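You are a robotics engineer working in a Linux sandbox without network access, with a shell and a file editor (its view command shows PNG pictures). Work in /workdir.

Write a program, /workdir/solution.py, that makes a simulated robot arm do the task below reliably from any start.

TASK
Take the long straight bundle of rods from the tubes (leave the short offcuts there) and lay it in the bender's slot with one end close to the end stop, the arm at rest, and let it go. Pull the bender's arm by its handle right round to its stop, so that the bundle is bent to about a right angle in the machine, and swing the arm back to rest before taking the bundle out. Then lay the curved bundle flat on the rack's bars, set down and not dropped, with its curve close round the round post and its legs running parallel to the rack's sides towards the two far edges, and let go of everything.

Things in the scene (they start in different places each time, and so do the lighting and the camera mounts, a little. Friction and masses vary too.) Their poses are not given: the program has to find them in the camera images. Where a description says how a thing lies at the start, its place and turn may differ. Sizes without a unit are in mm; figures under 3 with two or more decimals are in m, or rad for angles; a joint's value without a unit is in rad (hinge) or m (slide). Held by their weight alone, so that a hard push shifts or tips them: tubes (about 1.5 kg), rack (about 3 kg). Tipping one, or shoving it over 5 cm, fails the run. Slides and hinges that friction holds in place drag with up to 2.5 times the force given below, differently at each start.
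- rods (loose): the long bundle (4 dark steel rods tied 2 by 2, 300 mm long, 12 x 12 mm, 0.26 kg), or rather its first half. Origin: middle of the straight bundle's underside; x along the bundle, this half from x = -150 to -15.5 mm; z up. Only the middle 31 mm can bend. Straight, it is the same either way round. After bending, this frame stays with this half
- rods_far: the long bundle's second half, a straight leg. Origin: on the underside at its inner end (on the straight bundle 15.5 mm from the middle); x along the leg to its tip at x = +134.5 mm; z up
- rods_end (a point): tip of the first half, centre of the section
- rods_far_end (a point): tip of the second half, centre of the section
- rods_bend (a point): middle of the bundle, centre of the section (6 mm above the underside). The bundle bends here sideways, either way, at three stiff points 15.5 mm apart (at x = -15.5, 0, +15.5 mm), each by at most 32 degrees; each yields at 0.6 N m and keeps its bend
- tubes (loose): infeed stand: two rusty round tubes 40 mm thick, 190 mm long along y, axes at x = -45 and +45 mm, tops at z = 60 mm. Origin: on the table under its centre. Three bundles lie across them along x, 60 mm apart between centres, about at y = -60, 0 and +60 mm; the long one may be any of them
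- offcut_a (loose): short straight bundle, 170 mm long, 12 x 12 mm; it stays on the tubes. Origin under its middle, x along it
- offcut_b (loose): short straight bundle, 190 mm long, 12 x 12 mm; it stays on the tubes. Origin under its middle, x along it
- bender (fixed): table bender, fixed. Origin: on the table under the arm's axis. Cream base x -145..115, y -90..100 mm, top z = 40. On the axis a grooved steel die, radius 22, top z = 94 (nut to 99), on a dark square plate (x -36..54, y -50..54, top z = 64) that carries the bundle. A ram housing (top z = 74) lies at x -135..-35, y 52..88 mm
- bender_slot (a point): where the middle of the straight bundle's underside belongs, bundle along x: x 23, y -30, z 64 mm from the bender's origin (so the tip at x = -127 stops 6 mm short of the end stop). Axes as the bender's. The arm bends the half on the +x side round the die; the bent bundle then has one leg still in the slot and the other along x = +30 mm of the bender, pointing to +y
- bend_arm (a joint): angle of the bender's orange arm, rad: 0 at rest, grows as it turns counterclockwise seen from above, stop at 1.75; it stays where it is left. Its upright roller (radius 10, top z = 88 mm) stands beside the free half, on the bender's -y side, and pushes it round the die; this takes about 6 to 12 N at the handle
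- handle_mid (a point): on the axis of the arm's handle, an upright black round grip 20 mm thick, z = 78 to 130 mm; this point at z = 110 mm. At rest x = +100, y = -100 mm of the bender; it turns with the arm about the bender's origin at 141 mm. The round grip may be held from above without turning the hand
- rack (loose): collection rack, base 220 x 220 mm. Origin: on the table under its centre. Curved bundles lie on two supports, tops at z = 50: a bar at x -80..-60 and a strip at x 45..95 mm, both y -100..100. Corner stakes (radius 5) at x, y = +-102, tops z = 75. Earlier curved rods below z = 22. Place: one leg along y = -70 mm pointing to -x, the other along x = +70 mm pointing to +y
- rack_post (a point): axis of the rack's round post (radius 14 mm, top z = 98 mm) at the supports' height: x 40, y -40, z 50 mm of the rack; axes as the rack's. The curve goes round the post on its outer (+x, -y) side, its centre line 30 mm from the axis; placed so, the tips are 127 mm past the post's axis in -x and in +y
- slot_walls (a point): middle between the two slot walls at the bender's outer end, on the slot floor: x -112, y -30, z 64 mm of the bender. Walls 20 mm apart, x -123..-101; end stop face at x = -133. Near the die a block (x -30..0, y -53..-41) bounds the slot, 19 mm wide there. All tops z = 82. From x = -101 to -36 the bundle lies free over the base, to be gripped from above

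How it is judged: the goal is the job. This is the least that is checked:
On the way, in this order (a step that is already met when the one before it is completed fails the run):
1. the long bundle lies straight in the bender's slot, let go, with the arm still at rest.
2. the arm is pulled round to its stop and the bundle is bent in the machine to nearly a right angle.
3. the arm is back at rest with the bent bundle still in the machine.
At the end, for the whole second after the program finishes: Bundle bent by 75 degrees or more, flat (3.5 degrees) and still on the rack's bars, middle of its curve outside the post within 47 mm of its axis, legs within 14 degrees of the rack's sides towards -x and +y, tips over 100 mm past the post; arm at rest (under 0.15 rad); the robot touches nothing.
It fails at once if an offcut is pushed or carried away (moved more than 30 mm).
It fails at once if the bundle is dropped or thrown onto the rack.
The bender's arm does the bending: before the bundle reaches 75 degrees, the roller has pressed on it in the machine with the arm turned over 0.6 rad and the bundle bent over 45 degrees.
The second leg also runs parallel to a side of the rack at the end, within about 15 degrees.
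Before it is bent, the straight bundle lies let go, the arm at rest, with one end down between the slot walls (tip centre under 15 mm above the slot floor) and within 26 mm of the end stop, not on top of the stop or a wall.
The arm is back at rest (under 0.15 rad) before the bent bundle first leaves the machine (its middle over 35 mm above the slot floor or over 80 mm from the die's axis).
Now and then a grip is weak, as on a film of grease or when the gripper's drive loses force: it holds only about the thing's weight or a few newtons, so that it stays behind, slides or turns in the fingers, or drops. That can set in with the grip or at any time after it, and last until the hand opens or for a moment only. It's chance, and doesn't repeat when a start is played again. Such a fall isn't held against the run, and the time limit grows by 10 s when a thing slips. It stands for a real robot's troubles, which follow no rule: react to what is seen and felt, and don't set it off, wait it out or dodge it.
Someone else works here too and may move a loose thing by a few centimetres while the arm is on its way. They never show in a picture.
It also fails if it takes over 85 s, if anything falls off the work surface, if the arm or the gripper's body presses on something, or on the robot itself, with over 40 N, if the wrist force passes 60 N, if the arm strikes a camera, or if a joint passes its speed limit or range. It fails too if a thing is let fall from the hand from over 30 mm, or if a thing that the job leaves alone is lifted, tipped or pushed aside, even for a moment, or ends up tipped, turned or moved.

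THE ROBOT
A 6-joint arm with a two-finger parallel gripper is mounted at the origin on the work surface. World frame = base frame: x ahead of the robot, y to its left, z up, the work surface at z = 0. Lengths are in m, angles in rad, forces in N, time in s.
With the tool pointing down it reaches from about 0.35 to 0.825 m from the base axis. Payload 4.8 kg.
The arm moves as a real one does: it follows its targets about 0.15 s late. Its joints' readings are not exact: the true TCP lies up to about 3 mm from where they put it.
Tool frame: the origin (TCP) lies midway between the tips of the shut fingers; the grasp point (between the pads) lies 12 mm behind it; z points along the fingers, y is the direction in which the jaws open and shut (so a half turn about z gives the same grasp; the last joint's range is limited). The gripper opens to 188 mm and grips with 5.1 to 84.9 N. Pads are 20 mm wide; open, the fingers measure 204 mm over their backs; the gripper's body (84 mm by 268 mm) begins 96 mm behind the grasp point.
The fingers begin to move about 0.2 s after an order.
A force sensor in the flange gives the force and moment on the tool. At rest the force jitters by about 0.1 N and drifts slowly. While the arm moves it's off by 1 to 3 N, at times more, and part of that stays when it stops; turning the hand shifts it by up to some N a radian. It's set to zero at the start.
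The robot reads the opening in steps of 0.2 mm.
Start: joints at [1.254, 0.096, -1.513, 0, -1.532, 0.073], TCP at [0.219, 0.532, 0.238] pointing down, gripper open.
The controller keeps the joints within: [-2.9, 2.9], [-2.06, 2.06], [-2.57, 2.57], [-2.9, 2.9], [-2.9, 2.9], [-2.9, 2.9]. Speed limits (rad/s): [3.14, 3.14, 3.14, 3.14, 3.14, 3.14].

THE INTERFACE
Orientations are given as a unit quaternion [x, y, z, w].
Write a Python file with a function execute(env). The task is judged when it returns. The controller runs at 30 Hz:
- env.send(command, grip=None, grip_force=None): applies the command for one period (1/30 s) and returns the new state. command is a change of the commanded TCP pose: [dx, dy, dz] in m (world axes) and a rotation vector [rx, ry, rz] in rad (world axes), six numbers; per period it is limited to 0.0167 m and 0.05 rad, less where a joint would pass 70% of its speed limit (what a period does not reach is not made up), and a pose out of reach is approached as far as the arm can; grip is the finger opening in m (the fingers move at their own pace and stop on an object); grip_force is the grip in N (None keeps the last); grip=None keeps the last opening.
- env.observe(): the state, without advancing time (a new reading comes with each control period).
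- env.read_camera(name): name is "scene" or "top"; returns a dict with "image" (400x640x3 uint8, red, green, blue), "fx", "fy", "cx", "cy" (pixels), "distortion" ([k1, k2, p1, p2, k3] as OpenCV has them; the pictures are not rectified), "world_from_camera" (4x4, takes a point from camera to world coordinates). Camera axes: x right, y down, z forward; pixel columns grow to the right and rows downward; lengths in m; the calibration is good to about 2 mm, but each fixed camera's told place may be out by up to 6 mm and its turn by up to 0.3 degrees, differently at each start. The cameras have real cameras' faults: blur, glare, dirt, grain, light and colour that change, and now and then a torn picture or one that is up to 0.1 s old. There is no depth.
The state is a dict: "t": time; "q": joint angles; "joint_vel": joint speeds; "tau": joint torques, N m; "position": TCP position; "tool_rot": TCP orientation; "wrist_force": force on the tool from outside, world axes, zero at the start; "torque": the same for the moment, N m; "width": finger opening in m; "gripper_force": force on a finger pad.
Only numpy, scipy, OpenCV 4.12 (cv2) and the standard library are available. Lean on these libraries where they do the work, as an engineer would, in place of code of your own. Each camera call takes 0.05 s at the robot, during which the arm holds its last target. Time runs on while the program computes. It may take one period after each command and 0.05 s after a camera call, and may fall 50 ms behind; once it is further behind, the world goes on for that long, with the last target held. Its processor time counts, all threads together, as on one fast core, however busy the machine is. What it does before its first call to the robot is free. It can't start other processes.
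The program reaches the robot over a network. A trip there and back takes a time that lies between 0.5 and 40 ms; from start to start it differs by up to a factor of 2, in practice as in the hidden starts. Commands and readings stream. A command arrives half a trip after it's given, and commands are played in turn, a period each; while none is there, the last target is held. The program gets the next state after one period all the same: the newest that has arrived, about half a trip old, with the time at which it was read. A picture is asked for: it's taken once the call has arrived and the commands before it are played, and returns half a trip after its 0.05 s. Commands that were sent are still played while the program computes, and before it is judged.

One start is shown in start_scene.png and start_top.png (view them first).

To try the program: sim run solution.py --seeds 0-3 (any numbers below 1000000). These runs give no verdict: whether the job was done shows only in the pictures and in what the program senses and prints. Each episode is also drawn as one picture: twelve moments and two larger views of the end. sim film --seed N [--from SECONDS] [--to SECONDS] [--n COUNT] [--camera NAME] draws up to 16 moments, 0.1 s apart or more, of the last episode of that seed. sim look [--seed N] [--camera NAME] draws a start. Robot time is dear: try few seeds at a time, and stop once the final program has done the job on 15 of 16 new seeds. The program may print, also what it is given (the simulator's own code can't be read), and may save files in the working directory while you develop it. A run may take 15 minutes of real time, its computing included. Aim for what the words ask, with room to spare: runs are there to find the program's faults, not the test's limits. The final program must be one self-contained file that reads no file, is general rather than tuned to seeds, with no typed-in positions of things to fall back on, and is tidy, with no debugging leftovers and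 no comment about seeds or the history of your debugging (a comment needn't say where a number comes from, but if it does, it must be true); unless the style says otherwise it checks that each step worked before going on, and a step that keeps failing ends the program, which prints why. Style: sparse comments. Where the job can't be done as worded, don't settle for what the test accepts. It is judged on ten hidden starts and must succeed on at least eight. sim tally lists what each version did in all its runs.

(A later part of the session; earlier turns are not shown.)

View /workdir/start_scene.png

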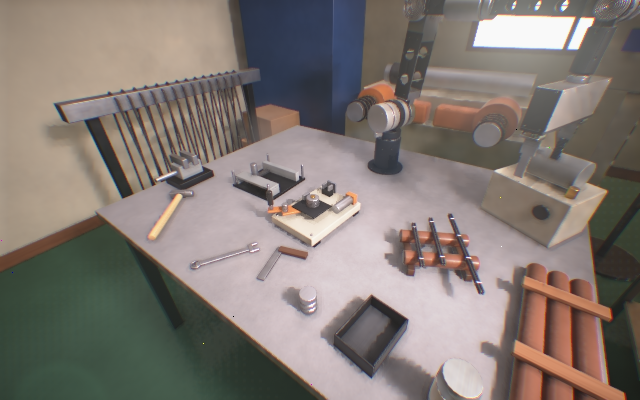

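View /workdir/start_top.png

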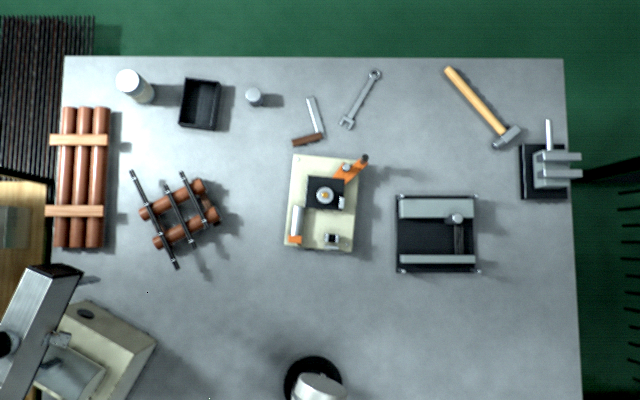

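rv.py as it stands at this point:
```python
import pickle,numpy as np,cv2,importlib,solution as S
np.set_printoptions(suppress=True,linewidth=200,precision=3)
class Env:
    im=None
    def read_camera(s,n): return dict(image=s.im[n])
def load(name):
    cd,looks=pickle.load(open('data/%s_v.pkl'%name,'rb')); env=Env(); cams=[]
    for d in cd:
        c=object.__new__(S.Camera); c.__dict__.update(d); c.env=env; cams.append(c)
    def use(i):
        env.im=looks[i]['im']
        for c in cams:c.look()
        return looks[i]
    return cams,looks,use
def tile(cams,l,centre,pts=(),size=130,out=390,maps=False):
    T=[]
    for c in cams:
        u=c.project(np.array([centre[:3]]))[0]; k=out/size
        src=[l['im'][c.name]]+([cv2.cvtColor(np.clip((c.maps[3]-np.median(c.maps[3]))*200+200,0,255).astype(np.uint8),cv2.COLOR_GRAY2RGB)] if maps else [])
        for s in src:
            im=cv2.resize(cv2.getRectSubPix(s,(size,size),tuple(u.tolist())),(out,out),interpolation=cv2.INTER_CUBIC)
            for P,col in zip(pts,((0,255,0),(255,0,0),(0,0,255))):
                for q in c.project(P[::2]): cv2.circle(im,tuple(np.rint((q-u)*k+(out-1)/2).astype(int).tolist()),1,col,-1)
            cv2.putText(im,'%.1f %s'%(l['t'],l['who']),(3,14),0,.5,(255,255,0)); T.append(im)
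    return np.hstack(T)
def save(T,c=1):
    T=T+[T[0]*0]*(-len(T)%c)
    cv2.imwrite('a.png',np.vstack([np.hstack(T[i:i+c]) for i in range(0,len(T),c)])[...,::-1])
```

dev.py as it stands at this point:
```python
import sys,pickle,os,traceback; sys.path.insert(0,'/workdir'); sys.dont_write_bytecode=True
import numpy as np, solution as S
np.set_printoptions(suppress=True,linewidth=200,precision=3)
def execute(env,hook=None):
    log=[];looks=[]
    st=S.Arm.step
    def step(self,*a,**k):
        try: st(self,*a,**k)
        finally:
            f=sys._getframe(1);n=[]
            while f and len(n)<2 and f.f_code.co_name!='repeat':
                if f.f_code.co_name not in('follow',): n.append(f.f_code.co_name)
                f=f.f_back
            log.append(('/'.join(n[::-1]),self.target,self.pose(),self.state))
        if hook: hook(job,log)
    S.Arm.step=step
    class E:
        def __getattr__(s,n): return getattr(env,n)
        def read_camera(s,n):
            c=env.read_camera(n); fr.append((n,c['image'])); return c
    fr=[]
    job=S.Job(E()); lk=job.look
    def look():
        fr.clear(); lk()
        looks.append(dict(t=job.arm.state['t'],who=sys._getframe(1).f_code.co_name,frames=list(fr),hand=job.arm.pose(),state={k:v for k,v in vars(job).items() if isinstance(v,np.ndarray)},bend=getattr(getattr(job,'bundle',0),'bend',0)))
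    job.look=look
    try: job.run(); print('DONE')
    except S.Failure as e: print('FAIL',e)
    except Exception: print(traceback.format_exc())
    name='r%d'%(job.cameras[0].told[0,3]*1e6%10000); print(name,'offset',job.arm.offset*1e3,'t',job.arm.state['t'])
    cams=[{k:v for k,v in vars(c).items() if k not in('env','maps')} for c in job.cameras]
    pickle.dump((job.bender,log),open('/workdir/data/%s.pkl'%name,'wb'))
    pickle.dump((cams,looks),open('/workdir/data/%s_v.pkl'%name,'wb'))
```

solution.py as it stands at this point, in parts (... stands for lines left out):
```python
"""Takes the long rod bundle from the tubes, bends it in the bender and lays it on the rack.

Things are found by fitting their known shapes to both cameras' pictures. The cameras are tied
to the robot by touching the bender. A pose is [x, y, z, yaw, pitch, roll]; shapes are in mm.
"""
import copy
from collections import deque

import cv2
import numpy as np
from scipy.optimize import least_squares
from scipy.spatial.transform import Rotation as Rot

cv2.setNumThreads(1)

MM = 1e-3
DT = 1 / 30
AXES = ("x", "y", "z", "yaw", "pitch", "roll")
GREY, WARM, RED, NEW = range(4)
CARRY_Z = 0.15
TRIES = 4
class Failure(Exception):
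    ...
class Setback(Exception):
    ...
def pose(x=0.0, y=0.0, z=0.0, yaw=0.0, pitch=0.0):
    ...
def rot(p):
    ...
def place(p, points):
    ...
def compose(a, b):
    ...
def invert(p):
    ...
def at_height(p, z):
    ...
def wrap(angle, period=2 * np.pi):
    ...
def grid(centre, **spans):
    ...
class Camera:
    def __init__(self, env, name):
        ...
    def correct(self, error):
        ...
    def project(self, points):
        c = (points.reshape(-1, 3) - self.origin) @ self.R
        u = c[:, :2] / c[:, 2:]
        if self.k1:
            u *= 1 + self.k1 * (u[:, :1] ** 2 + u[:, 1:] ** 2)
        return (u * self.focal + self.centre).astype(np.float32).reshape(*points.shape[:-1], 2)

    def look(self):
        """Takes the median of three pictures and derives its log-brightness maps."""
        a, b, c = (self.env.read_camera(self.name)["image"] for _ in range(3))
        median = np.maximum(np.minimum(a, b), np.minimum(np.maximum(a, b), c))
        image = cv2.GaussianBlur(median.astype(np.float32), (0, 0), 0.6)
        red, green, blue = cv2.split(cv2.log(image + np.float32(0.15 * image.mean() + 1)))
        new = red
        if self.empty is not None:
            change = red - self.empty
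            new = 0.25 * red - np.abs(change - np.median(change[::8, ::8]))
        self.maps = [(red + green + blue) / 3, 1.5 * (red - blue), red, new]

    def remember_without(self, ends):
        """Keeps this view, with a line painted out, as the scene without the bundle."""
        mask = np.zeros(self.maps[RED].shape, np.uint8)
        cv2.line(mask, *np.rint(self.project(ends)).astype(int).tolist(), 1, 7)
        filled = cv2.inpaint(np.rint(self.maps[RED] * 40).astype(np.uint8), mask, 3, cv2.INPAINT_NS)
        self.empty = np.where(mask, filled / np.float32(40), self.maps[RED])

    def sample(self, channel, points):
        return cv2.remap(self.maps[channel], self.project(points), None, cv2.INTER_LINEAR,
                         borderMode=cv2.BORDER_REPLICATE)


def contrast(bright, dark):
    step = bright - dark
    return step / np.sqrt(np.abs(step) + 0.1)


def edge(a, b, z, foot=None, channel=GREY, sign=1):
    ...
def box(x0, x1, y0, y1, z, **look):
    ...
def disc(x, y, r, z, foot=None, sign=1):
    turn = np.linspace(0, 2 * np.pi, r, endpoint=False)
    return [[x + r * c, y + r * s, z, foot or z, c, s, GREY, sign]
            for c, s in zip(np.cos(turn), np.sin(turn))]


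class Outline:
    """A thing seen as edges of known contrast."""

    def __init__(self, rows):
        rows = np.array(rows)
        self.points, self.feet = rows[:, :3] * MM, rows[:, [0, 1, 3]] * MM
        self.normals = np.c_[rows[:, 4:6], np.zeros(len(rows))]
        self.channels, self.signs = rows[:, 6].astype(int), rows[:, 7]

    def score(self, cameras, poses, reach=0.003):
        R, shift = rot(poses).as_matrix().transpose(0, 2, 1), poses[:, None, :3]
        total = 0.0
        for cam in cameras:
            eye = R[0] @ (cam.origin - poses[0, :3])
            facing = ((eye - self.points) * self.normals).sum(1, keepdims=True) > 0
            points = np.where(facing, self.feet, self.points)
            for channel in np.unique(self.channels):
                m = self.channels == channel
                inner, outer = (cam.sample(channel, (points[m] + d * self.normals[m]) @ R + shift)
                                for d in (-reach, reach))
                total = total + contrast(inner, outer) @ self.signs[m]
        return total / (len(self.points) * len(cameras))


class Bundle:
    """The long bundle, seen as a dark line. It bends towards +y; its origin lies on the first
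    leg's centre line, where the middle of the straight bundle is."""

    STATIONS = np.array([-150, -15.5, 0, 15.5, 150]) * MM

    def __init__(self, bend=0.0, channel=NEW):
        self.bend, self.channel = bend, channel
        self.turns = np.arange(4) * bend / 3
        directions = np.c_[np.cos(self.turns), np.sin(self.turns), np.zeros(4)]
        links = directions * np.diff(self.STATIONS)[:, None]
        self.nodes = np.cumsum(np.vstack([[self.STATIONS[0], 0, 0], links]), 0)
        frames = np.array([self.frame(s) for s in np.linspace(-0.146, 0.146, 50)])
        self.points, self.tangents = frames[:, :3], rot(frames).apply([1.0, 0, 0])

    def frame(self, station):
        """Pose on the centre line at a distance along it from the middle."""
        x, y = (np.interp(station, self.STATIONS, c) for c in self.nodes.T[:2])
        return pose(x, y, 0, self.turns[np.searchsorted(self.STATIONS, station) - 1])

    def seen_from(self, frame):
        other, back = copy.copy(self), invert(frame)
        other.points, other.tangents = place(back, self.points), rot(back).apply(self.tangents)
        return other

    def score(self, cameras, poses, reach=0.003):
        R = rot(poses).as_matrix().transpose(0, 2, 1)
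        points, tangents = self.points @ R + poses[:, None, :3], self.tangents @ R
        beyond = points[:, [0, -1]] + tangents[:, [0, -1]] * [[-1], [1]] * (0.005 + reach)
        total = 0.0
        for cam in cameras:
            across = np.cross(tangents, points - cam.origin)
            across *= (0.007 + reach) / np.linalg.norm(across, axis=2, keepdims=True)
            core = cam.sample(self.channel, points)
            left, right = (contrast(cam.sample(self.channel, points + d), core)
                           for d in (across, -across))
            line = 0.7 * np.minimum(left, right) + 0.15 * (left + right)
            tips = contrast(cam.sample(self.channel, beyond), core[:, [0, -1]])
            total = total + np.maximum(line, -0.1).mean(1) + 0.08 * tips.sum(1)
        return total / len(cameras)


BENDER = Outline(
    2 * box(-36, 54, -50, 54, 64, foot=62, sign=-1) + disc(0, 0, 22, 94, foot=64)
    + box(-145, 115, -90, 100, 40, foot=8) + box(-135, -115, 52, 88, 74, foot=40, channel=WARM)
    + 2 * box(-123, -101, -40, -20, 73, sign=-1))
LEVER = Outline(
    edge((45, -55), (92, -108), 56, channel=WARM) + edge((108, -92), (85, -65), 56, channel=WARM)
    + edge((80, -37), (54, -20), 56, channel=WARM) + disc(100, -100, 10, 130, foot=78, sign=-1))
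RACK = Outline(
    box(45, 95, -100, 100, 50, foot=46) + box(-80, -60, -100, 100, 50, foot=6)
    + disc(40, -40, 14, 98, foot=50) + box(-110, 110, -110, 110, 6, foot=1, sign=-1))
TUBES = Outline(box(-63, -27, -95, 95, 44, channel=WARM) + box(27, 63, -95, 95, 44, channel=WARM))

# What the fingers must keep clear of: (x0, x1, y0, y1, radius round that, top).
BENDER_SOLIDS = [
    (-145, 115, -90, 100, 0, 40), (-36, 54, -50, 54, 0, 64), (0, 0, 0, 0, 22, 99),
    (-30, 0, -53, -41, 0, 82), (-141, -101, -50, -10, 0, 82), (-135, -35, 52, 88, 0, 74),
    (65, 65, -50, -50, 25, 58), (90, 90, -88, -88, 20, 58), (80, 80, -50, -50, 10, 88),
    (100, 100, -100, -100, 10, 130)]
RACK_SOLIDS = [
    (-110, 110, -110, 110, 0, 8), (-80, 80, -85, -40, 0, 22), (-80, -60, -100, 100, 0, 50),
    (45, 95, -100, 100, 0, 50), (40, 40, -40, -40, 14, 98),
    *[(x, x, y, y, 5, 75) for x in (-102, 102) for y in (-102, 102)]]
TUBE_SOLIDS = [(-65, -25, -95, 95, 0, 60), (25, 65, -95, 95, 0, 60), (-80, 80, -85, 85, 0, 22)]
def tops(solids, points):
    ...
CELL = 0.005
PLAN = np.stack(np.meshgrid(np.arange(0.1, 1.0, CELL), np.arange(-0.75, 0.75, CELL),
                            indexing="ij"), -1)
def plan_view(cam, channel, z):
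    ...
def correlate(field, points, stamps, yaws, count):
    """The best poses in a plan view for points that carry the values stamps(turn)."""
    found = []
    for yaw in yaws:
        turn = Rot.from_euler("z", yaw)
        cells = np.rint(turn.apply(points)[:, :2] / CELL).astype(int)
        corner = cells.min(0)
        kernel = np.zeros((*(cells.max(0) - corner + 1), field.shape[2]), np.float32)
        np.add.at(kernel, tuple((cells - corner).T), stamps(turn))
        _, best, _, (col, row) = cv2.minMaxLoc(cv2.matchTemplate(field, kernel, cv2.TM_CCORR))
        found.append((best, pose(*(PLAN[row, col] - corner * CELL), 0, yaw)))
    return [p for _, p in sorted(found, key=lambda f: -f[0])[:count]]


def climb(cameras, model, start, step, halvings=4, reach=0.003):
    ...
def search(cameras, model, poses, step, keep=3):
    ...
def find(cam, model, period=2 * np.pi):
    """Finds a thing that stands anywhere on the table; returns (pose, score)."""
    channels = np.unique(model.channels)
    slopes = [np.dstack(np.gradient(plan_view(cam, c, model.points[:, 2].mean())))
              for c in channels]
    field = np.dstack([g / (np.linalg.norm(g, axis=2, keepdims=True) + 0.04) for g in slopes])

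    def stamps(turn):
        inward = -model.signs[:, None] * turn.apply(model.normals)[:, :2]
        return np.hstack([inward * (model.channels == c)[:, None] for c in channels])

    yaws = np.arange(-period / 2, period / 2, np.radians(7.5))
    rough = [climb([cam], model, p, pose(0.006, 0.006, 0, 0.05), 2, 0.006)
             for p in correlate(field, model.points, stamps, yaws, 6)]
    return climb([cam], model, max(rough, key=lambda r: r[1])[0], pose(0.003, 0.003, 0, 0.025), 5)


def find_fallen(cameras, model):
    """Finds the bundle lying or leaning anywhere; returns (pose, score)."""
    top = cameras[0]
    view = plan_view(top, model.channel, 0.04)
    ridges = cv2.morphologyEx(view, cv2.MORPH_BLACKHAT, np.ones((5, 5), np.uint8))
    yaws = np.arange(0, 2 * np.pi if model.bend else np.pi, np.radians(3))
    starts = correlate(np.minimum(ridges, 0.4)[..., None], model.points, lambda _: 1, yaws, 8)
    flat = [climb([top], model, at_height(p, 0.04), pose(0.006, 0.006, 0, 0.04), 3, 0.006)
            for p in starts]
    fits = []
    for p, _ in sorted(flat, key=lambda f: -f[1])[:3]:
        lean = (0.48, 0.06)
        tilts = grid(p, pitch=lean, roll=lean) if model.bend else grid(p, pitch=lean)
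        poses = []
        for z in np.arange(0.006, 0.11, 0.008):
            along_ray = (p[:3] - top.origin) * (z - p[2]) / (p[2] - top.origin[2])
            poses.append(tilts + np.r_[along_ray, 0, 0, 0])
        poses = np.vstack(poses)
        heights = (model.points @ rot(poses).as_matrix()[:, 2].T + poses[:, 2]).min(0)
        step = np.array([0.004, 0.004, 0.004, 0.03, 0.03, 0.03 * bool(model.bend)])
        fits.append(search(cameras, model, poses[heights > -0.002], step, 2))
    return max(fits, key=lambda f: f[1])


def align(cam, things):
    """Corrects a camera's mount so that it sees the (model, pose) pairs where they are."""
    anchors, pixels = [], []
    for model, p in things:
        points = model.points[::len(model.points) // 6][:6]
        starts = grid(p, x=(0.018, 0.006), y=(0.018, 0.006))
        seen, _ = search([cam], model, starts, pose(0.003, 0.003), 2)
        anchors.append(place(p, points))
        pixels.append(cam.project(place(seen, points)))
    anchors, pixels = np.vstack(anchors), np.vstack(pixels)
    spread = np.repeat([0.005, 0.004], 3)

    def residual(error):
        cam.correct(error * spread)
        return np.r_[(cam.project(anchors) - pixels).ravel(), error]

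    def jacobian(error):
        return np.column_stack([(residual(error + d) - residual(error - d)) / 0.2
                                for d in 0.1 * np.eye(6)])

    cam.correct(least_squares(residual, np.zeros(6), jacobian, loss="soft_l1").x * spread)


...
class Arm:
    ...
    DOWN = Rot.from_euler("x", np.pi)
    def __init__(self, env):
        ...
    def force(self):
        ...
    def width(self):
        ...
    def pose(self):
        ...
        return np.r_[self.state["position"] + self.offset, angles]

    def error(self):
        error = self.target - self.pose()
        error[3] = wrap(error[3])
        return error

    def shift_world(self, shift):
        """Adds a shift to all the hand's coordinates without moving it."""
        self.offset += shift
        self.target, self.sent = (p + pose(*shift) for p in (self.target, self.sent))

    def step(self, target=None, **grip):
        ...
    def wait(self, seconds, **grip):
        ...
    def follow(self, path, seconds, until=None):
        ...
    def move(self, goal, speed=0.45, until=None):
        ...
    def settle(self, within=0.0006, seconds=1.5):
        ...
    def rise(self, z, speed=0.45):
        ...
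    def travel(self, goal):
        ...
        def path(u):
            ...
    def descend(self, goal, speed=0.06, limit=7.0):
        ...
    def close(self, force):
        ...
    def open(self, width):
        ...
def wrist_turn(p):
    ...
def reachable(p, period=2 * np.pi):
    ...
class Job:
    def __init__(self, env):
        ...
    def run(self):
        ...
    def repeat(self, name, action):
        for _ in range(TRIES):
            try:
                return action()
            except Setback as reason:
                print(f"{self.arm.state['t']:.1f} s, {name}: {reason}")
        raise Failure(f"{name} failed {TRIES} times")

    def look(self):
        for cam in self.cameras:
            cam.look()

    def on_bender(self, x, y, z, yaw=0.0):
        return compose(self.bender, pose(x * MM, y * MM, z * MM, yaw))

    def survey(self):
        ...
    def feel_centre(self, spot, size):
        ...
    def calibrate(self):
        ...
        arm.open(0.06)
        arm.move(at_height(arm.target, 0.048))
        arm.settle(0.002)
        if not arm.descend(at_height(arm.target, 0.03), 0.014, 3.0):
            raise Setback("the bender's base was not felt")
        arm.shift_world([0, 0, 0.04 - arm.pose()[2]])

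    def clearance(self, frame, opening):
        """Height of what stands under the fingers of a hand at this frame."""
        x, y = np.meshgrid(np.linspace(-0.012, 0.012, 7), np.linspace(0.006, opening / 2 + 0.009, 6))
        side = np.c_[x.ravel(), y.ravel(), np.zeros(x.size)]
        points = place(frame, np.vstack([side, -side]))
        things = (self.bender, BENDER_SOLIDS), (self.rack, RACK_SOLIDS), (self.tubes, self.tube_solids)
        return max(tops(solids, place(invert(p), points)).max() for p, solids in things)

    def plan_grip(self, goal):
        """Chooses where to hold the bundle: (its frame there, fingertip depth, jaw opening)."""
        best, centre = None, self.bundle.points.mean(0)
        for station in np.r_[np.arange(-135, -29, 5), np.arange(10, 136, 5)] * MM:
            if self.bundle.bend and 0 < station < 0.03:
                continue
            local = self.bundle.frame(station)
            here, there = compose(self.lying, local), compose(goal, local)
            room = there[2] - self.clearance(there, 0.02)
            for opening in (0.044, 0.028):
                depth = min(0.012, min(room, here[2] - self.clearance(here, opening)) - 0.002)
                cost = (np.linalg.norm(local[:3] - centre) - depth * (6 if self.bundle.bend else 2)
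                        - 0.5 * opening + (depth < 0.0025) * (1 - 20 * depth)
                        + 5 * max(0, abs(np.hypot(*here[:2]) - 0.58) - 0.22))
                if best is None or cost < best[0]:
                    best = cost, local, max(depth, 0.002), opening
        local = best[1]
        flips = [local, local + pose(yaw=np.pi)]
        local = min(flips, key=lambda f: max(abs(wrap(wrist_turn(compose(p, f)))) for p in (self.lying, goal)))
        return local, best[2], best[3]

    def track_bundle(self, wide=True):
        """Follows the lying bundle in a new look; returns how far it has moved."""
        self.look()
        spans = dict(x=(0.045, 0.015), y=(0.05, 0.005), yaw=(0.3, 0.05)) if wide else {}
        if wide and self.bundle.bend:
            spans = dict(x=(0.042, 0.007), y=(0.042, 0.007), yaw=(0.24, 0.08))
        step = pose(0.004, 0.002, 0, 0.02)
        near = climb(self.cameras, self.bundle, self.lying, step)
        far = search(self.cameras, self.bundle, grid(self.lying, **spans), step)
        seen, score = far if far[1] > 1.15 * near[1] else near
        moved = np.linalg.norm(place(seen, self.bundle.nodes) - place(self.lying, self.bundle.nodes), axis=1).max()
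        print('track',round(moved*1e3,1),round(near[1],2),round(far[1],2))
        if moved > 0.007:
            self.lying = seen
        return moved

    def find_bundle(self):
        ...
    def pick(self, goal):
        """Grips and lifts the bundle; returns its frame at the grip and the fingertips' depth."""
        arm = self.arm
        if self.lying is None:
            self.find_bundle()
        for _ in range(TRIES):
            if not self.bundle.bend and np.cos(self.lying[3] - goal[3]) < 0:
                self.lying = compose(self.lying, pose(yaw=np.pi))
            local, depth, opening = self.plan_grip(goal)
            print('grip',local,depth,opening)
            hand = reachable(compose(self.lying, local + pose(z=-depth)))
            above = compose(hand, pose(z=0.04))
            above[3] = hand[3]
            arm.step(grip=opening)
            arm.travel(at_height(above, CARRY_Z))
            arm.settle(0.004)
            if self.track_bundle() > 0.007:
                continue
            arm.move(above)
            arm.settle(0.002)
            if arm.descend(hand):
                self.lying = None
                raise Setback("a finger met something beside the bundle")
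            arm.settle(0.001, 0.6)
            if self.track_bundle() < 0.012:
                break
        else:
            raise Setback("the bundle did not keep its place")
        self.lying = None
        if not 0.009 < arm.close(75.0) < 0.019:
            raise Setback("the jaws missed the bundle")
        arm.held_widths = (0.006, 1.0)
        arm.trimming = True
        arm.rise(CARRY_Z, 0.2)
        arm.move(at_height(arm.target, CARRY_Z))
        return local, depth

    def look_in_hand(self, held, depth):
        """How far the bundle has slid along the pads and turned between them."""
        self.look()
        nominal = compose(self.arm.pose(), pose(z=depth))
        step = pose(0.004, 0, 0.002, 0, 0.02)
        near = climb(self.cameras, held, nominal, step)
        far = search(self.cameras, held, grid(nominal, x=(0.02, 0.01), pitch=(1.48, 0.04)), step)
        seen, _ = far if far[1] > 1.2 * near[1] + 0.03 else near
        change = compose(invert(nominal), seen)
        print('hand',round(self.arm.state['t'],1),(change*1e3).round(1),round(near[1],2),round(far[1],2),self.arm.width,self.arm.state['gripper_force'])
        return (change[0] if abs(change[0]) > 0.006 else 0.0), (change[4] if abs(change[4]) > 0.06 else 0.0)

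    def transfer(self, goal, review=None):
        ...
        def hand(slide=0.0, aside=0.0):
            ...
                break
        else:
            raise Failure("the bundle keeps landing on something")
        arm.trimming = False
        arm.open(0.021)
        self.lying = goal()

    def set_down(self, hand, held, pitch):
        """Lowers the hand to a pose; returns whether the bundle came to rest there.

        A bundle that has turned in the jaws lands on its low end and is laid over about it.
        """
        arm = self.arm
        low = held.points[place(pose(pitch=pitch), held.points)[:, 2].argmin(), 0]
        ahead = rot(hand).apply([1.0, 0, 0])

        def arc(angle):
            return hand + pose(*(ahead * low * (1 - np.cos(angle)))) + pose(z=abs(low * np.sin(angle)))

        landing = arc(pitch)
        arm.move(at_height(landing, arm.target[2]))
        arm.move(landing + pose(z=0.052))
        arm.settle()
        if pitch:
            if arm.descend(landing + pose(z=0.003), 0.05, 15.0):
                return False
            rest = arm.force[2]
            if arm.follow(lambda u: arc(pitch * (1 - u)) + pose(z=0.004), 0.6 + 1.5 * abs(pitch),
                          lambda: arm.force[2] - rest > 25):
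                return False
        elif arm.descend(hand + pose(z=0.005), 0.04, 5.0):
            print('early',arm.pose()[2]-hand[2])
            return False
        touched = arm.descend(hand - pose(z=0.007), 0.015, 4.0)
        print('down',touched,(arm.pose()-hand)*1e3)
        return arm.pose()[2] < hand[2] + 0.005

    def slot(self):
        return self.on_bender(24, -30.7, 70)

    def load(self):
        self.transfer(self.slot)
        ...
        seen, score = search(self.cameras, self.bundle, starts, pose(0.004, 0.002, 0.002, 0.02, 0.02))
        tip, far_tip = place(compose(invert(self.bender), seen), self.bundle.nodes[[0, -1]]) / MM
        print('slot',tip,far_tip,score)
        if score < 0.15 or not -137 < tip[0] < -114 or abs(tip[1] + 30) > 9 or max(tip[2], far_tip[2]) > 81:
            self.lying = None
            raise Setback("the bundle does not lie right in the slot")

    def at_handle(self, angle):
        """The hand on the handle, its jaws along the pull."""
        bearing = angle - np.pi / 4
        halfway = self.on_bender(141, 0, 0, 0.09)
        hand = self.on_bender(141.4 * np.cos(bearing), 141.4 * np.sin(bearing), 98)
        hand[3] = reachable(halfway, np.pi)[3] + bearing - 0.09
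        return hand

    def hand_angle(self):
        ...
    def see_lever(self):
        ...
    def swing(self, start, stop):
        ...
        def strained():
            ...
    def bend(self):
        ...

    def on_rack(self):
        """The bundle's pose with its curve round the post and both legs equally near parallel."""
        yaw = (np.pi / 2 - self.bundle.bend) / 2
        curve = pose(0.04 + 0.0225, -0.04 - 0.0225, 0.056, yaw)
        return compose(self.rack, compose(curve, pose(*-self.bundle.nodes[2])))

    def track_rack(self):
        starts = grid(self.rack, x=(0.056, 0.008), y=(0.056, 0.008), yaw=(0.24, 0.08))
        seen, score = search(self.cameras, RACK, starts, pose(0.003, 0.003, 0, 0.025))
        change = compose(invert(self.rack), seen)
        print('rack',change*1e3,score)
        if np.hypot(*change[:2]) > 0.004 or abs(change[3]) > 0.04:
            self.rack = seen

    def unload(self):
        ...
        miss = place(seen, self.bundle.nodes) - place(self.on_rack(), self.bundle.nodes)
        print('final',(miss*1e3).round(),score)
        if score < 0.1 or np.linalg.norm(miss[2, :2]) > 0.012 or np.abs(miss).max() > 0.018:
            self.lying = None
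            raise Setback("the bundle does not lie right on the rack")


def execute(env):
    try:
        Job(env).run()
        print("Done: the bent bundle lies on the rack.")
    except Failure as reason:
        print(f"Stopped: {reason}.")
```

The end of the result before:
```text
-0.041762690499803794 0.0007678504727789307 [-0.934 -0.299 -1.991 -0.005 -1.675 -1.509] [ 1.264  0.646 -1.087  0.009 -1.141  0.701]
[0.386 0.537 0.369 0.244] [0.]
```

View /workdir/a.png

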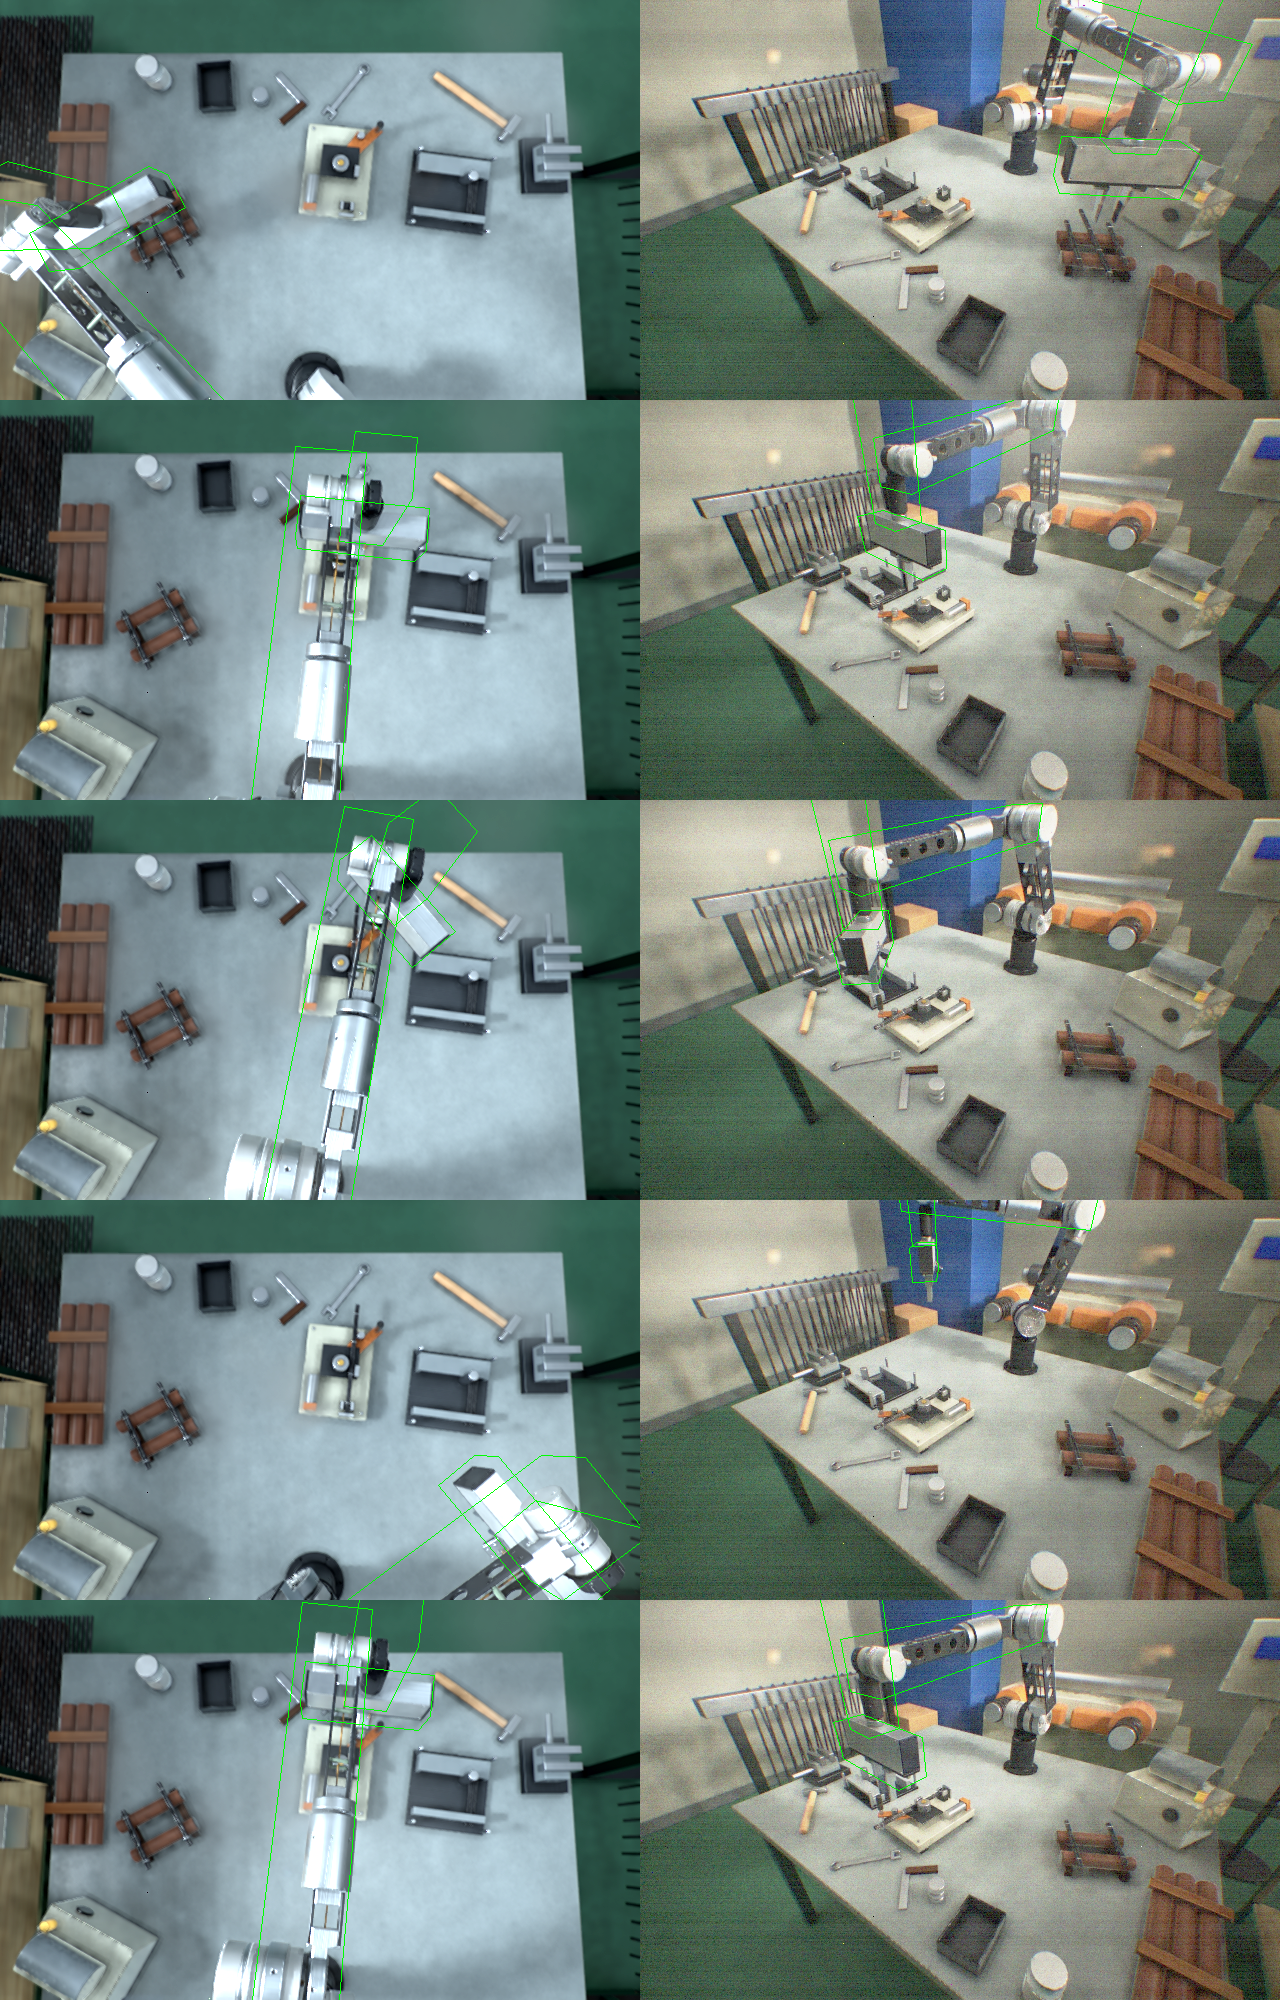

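```bash
cd /workdir; cat > ed.py <<'E'
def edit(pairs,f='solution.py'):
    s=open(f).read()
    for p in pairs:
        if len(p)==2:
            assert s.count(p[0])==1,(s.count(p[0]),p[0]); s=s.replace(*p)
        else:
            assert s.count(p[0])==1,(s.count(p[0]),p[0])
            a=s.index(p[0]);b=s.index(p[1],a); s=s[:a]+p[2]+s[b:]
    open(f,'w').write(s)
E
python3 - <<'E'
from ed import edit
edit([
("import copy\n","import copy\nimport itertools\n"),
("import least_squares","import least_squares, linprog"),
("    def look(self):\n        \"\"\"Takes the median","    def sample(",'''    def look(self, hidden):
        """Derives log-brightness maps from the median of three pictures, blank behind the
        convex bodies in hidden."""
        a, b, c = (self.env.read_camera(self.name)["image"] for _ in range(3))
        median = np.maximum(np.minimum(a, b), np.minimum(np.maximum(a, b), c))
        image = cv2.GaussianBlur(median.astype(np.float32), (0, 0), 0.6)
        red, green, blue = cv2.split(cv2.log(image + np.float32(0.15 * image.mean() + 1)))
        self.red = new = red
        if self.empty is not None:
            change = red - self.empty
            new = 0.25 * red - np.abs(change - np.median(change[::8, ::8]))
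        blank = np.zeros_like(red)
        for corners in hidden:
            cv2.fillConvexPoly(blank, cv2.convexHull(self.project(corners)).astype(np.int32), np.nan)
        self.maps = [m + blank for m in ((red + green + blue) / 3, 1.5 * (red - blue), red, new)]

    def remember_without(self, ends):
        """Keeps this view, with a line painted out, as the scene without the bundle."""
        mask = np.zeros(self.red.shape, np.uint8)
        cv2.line(mask, *np.rint(self.project(ends)).astype(int).tolist(), 1, 7)
        filled = cv2.inpaint(np.rint(self.red * 40).astype(np.uint8), mask, 3, cv2.INPAINT_NS)
        self.empty = np.where(mask, filled / np.float32(40), self.red)

'''),
("    return step / np.sqrt(np.abs(step) + 0.1)","    return np.nan_to_num(step / np.sqrt(np.abs(step) + 0.1))"),
("(-30, 0, -53, -41, 0, 82), (-141, -101, -50, -10, 0, 82), (-135, -35, 52, 88, 0, 74),",
 "(-30, 0, -53, -41, 0, 82), (-123, -101, -48, -12, 0, 64), (-123, -101, -48, -40, 0, 82),\n    (-123, -101, -20, -12, 0, 82), (-141, -133, -50, -10, 0, 82), (-135, -35, 52, 88, 0, 74),"),
("field = np.dstack([g / (np.linalg.norm(g, axis=2, keepdims=True) + 0.04) for g in slopes])","field = np.dstack([g / (np.linalg.norm(g, axis=2, keepdims=True) + 0.04) for g in slopes])"),
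("    found = []\n    for yaw in yaws:","    found, field = [], np.nan_to_num(field)\n    for yaw in yaws:"),
("def find_fallen(","def align(",'''def rest(bundle, p, terrain):
    """The pose with the height and lean in which the bundle rests on the terrain below it."""
    x, y, _ = bundle.points.T
    floor = terrain(place(p, bundle.points)) + 0.006
    lean = (-0.6, 0.6)
    z, dx, dy = linprog([1, x.mean(), y.mean()], -np.c_[np.ones_like(x), x, y], -floor,
                        bounds=[(None, None), lean, lean if bundle.bend else (0, 0)]).x
    return np.r_[p[:2], z, p[3], -np.arcsin(dx), np.arcsin(dy)]


def find_fallen(cameras, bundle, terrain):
    """Finds the bundle lying or leaning anywhere; returns (pose, score)."""
    top, level = cameras[0], 0.04
    view = plan_view(top, bundle.channel, level)
    ridges = cv2.morphologyEx(view, cv2.MORPH_BLACKHAT, np.ones((5, 5), np.uint8))
    yaws = np.arange(0, 2 * np.pi if bundle.bend else np.pi, np.radians(3))
    starts = correlate(np.clip(ridges, 0, 0.4)[..., None], bundle.points, lambda _: 1, yaws, 10)
    flat = [climb([top], bundle, at_height(p, level), pose(0.006, 0.006, 0, 0.04), 3, 0.006)
            for p in starts]
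    flat.sort(key=lambda f: -f[1])
    best = flat[0][0]
    rivals = [p for p, _ in flat if np.linalg.norm(p - best) > 0.05][:1]
    fits = []
    for p, z in itertools.product([best, *rivals], (0.006, 0.03, 0.055, 0.08)):
        p = p + pose(*((p[:3] - top.origin) * (z - level) / (level - top.origin[2])))
        for _ in range(2):
            p = rest(bundle, p, terrain)
            starts = grid(p, x=(0.016, 0.008), y=(0.016, 0.008))
            p, _ = search([top], bundle, starts, pose(0.003, 0.003, 0, 0.02), 1)
        fits.append((p, bundle.score(cameras, p[None])[0]))
    return max(fits, key=lambda f: f[1])


'''),
("    def shift_world(",'''    def bodies(self):
        """Corner points of the forearm, wrist, gripper and fingers, for masking the pictures."""
        def block(frame, *spans):
            return place(frame, np.array(list(itertools.product(*spans))))

        q, hand, gap = self.state["q"], self.pose(), self.width / 2
        elbow = pose(0.386 * np.sin(q[1]), 0, 0.244 + 0.386 * np.cos(q[1]), 0, q[1] - q[2] - np.pi / 2)
        forearm = block(elbow, (-0.05, 0.58), (-0.03, 0.055), (-0.04, 0.04))
        return [place(pose(yaw=q[0]), forearm),
                block(hand, (-0.04, 0.04), (-0.04, 0.04), (0.2, 0.41)),
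                block(hand, (-0.045, 0.045), (-0.137, 0.137), (0.1, 0.21)),
                *[block(hand, (-0.014, 0.014), (s * gap, s * (gap + 0.012)), (0, 0.1)) for s in (1, -1)]]

    def shift_world('''),
("            cam.look()\n","            cam.look(self.arm.bodies())\n"),
("    def clearance(","    def plan_grip(",'''    def terrain(self, points):
        things = (self.bender, BENDER_SOLIDS), (self.rack, RACK_SOLIDS), (self.tubes, self.tube_solids)
        return np.max([tops(solids, place(invert(p), points)) for p, solids in things], 0)

    def clearance(self, frame, opening):
        """Height of what stands under the fingers of a hand at this frame."""
        x, y = np.meshgrid(np.linspace(-0.012, 0.012, 7), np.linspace(0.006, opening / 2 + 0.009, 6))
        side = np.c_[x.ravel(), y.ravel(), np.zeros(x.size)]
        return self.terrain(place(frame, np.vstack([side, -side]))).max()

'''),
("    def track_bundle(","    def pick(",'''    def track(self, model, p, cameras):
        """The pose of a loose stand in the last look, kept if it has not moved."""
        starts = grid(p, x=(0.056, 0.008), y=(0.056, 0.008), yaw=(0.24, 0.08))
        seen, score = search(cameras, model, starts, pose(0.003, 0.003, 0, 0.025))
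        change = compose(invert(p), seen)
        print('stand',change*1e3,score,model.score(cameras,p[None]))
        moved = np.hypot(*change[:2]) > 0.004 or abs(change[3]) > 0.04
        return seen if moved and score > 1.15 * model.score(cameras, p[None])[0] else p

    def track_rack(self):
        self.rack = self.track(RACK, self.rack, self.cameras)

    def track_stands(self):
        self.track_rack()
        self.tubes = self.track(TUBES, self.tubes, self.cameras[:1])

    def bundle_has_moved(self, tolerance):
        """Looks at the lying bundle again and follows it if it has moved."""
        self.look()
        along = (0.042, 0.007) if self.bundle.bend else (0.045, 0.015)
        starts = grid(self.lying, x=along, y=(0.05, 0.005), yaw=(0.3, 0.05))
        seen, score = search(self.cameras, self.bundle, starts, pose(0.004, 0.002, 0, 0.02))
        close = grid(self.lying, x=(0.002, 0.002), y=(0.002, 0.002), yaw=(0.01, 0.01))
        shift = place(seen, self.bundle.nodes) - place(self.lying, self.bundle.nodes)
        print('track',round(self.arm.state['t'],1),compose(invert(self.lying),seen)*1e3,score,self.bundle.score(self.cameras, close).max())
        if np.abs(shift).max() < tolerance or score < self.bundle.score(self.cameras, close).max() + 0.03:
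            return False
        self.lying = seen
        self.track_stands()
        return True

    def find_bundle(self):
        """Looks for the bundle everywhere, with the arm out of the way."""
        arm = self.arm
        arm.open(max(arm.width, 0.021))
        side = np.copysign(1, arm.target[1])
        arm.travel(reachable(pose(0.2, 0.38 * side, 0.3, arm.target[3]), np.pi))
        arm.wait(0.2)
        self.look()
        self.track_stands()
        self.bundle = Bundle(self.bundle.bend)
        seen, score = find_fallen(self.cameras, self.bundle, self.terrain)
        print('found',seen,score)
        if score < 0.15:
            raise Setback("the bundle was not seen")
        self.lying = seen

'''),
("if self.track_bundle() > 0.007:","if self.bundle_has_moved(0.006):"),
("if self.track_bundle() < 0.012:","if not self.bundle_has_moved(0.012):"),
("abs(change[4]) > 0.06","abs(change[4]) > 0.12"),
("    def set_down(","    def slot(",'''    def set_down(self, hand, held, pitch):
        """Lowers the hand to a pose; returns whether the bundle came to rest there.

        A bundle that has turned in the jaws lands on its low end and is laid over about it.
        """
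        arm = self.arm
        low = held.points[place(pose(pitch=pitch), held.points)[:, 2].argmin(), 0]
        ahead = rot(hand).apply([1.0, 0, 0])
        just_above = hand + pose(z=0.005)

        def arc(angle):
            return just_above + pose(*(ahead * low * (1 - np.cos(angle)))) + pose(z=abs(low * np.sin(angle)))

        arm.move(at_height(arc(pitch), arm.target[2]))
        arm.move(arc(pitch) + pose(z=0.047))
        arm.settle()
        free = arm.force[2]
        if arm.descend(arc(pitch), 0.045, 5.0) or pitch:
            print('early',arm.pose()[2]-hand[2])
            arm.wait(0.3, grip_force=30.0)
            lead = arm.target - arc(pitch)
            if arm.follow(lambda u: arc(pitch * (1 - u)) + lead * (1 - u), 1 + 1.5 * abs(pitch),
                          lambda: arm.force[2] - free > 16):
                arm.step(grip_force=75.0)
                return False
        touched = arm.descend(hand - pose(z=0.007), 0.015, 4.0)
        print('down',touched,(arm.pose()-hand)*1e3)
        return arm.pose()[2] < hand[2] + 0.005

'''),
("    def load(","    def at_handle(",'''    def lies_in_slot(self, p):
        tips = place(compose(invert(self.bender), p), self.bundle.nodes[[0, -1]]) / MM
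        x, y, z = tips[tips[:, 0].argmin()]
        print('slot',x,y,z)
        return -137 < x < -115 and abs(y + 30) < 7 and z < 77

    def load(self):
        self.transfer(self.slot)
        self.arm.travel(at_height(self.at_handle(0.0), CARRY_Z))
        self.arm.settle(0.004)
        self.look()
        self.bundle = Bundle()
        starts = grid(self.slot(), x=(0.04, 0.008), y=(0.012, 0.004), yaw=(0.08, 0.04))
        seen, score = search(self.cameras, self.bundle, starts, pose(0.004, 0.002, 0, 0.02))
        print(score)
        if score < 0.08 or not self.lies_in_slot(seen):
            self.find_bundle()
            if not self.lies_in_slot(self.lying):
                raise Setback("the bundle does not lie right in the slot")

'''),
("    def track_rack(self):\n        starts","def execute(",'''    def lies_on_rack(self, p):
        miss = place(p, self.bundle.nodes) - place(self.on_rack(), self.bundle.nodes)
        print('final',(miss*1e3).round())
        return np.linalg.norm(miss[2]) < 0.011 and np.abs(miss).max() < 0.018 and np.abs(p[4:]).max() < 0.05

    def unload(self):
        self.transfer(self.on_rack, self.track_rack)
        self.arm.rise(0.22)
        self.arm.settle(0.006)
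        self.look()
        starts = grid(self.on_rack(), x=(0.024, 0.006), y=(0.024, 0.006), yaw=(0.24, 0.06))
        seen, score = search(self.cameras, self.bundle, starts, pose(0.003, 0.003, 0, 0.02))
        print(score)
        if score < 0.08 or not self.lies_on_rack(rest(self.bundle, seen, self.terrain)):
            self.find_bundle()
            if not self.lies_on_rack(self.lying):
                raise Setback("the bundle does not lie right on the rack")


'''),
])
edit([("for c in cams:c.look()","for c in cams:c.look(looks[i].get('bodies',[]))")],'rv.py')
edit([("hand=job.arm.pose(),","hand=job.arm.pose(),bodies=job.arm.bodies(),"),("('env','maps')","('env','maps','red')")],'dev.py')
E
python3 - <<'E'
from rv import *
import time
cams,looks,use=load('r1042');l=use(6)
j=object.__new__(S.Job);j.__dict__.update(l['state']);j.tube_solids=S.TUBE_SOLIDS
t=time.process_time();p,s=S.find_fallen(cams,S.Bundle(),j.terrain);print(S.compose(S.invert(j.bender),p),s,time.process_time()-t)
b=np.zeros((5,5),np.float32);cv2.fillConvexPoly(b,np.array([[0,0],[0,2],[2,2]],np.int32),np.nan);print(b)
E
sim run dev.py --seeds 0-1
```

```text
[ 0.019 -0.032  0.07  -3.141  0.     0.   ] 0.4144642 0.25120854000000015
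[[nan  0.  0.  0.  0.]
 [nan nan  0.  0.  0.]
 [nan nan nan  0.  0.]
 [ 0.  0.  0.  0.  0.]
 [ 0.  0.  0.  0.  0.]]
seed 0: ran (63.88 s, 1.44 s of it while the program computed)
  peaks (forces smoothed over 0.04 s; joint_speed as a share of its limit): {'wrist_N': 31.02, 'joint_speed': 0.43}
  printed:
    grip [0.01 0.   0.   0.   0.   0.  ] 0.003999999999999991 0.044
    track 18.3 [ -1.837  -0.733   0.    -12.5     0.      0.   ] 0.2790362 0.2690537
    track 20.3 [ 0.   -0.75  0.   -2.5   0.    0.  ] 0.16780247 0.16257831
    hand 22.6 [-1.5 -0.   5.  -0.   7.5  0. ] 0.13 0.14 0.011122 74.99783635139465
    hand 25.7 [  0.1   0.   -2.7   0.  -42.5  -0. ] 0.11 0.11 0.011122 74.99775499105453
    down True [-0.021 -0.277 -0.415 -0.79   0.449 -0.63 ]
    0.13398659
    slot -83.49686875912771 -25.702493739593763 69.99999999999997
    stand [ 0.     0.125  0.    -0.     0.     0.   ] 0.37652284233490385 [0.376]
    stand [0. 0. 0. 0. 0. 0.] 0.5694182170191198 [0.569]
    found [ 0.616 -0.106  0.07   3.027  0.     0.   ] 0.4128228
    slot -130.8004981147069 -31.594225380963728 70.0
    lever 0.07125000000000004 0.4249624960638326
    swing 1.746720718466983 1.8466666666666651 [20.987 14.549 -1.505] 0.019422
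    swing 0.0002561240338789794 -0.036666666666666674 [-3.758 -6.23   8.966] 0.019256
    lever 0.006250000000000089 0.1514764522876719
    bent 96.00000000000001 [ 32.874 -22.784  70.     20.625   0.      0.   ] 0.29341453
    grip [-0.085  0.     0.     0.     0.     0.   ] 0.012 0.044
    track 49.5 [10.877  5.827  0.    70.     0.     0.   ] 0.20458086 0.17889076
    track 51.8 [5.072 5.123 0.    5.    0.    0.   ] 0.14390956 0.11689378
    hand 54.2 [-2.  -0.  -1.5 -0.  35.   0. ] 0.24 0.24 0.011453999999999999 74.62117195129395
    hand 56.5 [ 1.5  0.   3.  -0.  22.5  0. ] 0.26 0.26 0.011453999999999999 74.62135434150696
    stand [0.377 0.877 0.    6.25  0.    0.   ] 0.2766634033576298 [0.276]
    down True [ 0.514 -0.542 -0.364  2.891 -1.37  -1.602]
    0.34991062
    final [[-2.  8.  0.]
     [-3.  2.  0.]
     [-3.  1.  0.]
     [-3.  1.  0.]
     [ 4.  0.  0.]]
    DONE
    r1042 offset [5.817 1.15  2.318] t 61.7583
seed 1: ran (68.38 s, 1.52 s of it while the program computed)
  peaks (forces smoothed over 0.04 s; joint_speed as a share of its limit): {'wrist_N': 26.27, 'joint_speed': 0.47}
  printed:
    grip [0.01 0.   0.   0.   0.   0.  ] 0.003999999999999991 0.044
    track 17.0 [ 2.  1.  0. -5.  0.  0.] 0.36593318 0.352306
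    track 19.2 [1.  0.  0.  2.5 0.  0. ] 0.38020614 0.37244546
    hand 21.4 [ -1.6   0.    7.9   0.  -37.5  -0. ] 0.41 0.41 0.011122 74.99856768191421
    hand 23.1 [ 0.   0.  -2.8  0.   0.   0. ] 0.33 0.33 0.011122 74.99889238025389
    down True [ 0.154  0.199 -0.099  0.846 -0.034  0.105]
    0.17809731
    slot -119.41824162518539 -17.513261115396364 69.99999999999997
    stand [0.    0.375 0.    3.125 0.    0.   ] 0.4059294203808701 [0.405]
    stand [-0.375 -0.25   0.    -0.     0.     0.   ] 0.5572119350763387 [0.557]
    found [ 0.633  0.089  0.07  -3.013  0.     0.   ] 0.43146667
    slot -120.80941274973839 -34.112522752002356 69.99999999999999
    lever 0.04249999999999998 0.3557914024989667
    swing 1.7458085545625353 1.8266666666666653 [25.663 -2.969  9.997] 0.019422
    swing 0.0005092782619059433 -0.04333333333333334 [-9.509  3.196 10.984] 0.019256
    lever -0.00749999999999984 0.1838405653834343
    bent 96.00000000000001 [ 23.479 -28.435  70.    -31.875   0.      0.   ] 0.18984447
    grip [-0.075  0.     0.     0.     0.     0.   ] 0.012 0.044
    track 51.5 [ 25.429  20.979   0.    235.      0.      0.   ] 0.18935847 0.055094935
    stand [0.375 0.5   0.    0.    0.    0.   ] 0.4021206269802077 [0.401]
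    stand [ 0.  0.  0. -0.  0.  0.] 0.4900522172538331 [0.49]
    grip [-0.105  0.     0.     0.     0.     0.   ] 0.012 0.044
    track 52.8 [0.609 0.249 0.    2.5   0.    0.   ] 0.18173403 0.18012297
    track 55.1 [-1.275 -0.511  0.    10.     0.     0.   ] 0.13127778 0.12910771
    hand 57.5 [-27.    0.   -8.6   0.  -62.5   0. ] 0.07 0.18 0.011453999999999999 73.97682004302624
    hand 60.9 [-17.9   0.   -4.3   0.   20.   -0. ] 0.21 0.21 0.011453999999999999 73.97718276726664
    stand [0.375 1.5   0.    0.    0.    0.   ] 0.29898871797057086 [0.295]
    down True [ 0.447  0.127 -0.491  1.921  0.031 -0.681]
    0.3139319
    final [[-5. 10.  0.]
     [-5.  6.  0.]
     [-5.  6.  0.]
     [-4.  6.  0.]
     [-1.  6.  0.]]
    DONE
    r3536 offset [-2.85   8.482  2.251] t 66.3083
seed 0 drawn, picture: /workdir/pics/film_18_0.png
seed 1 drawn, picture: /workdir/pics/film_18_1.png
2 run
```

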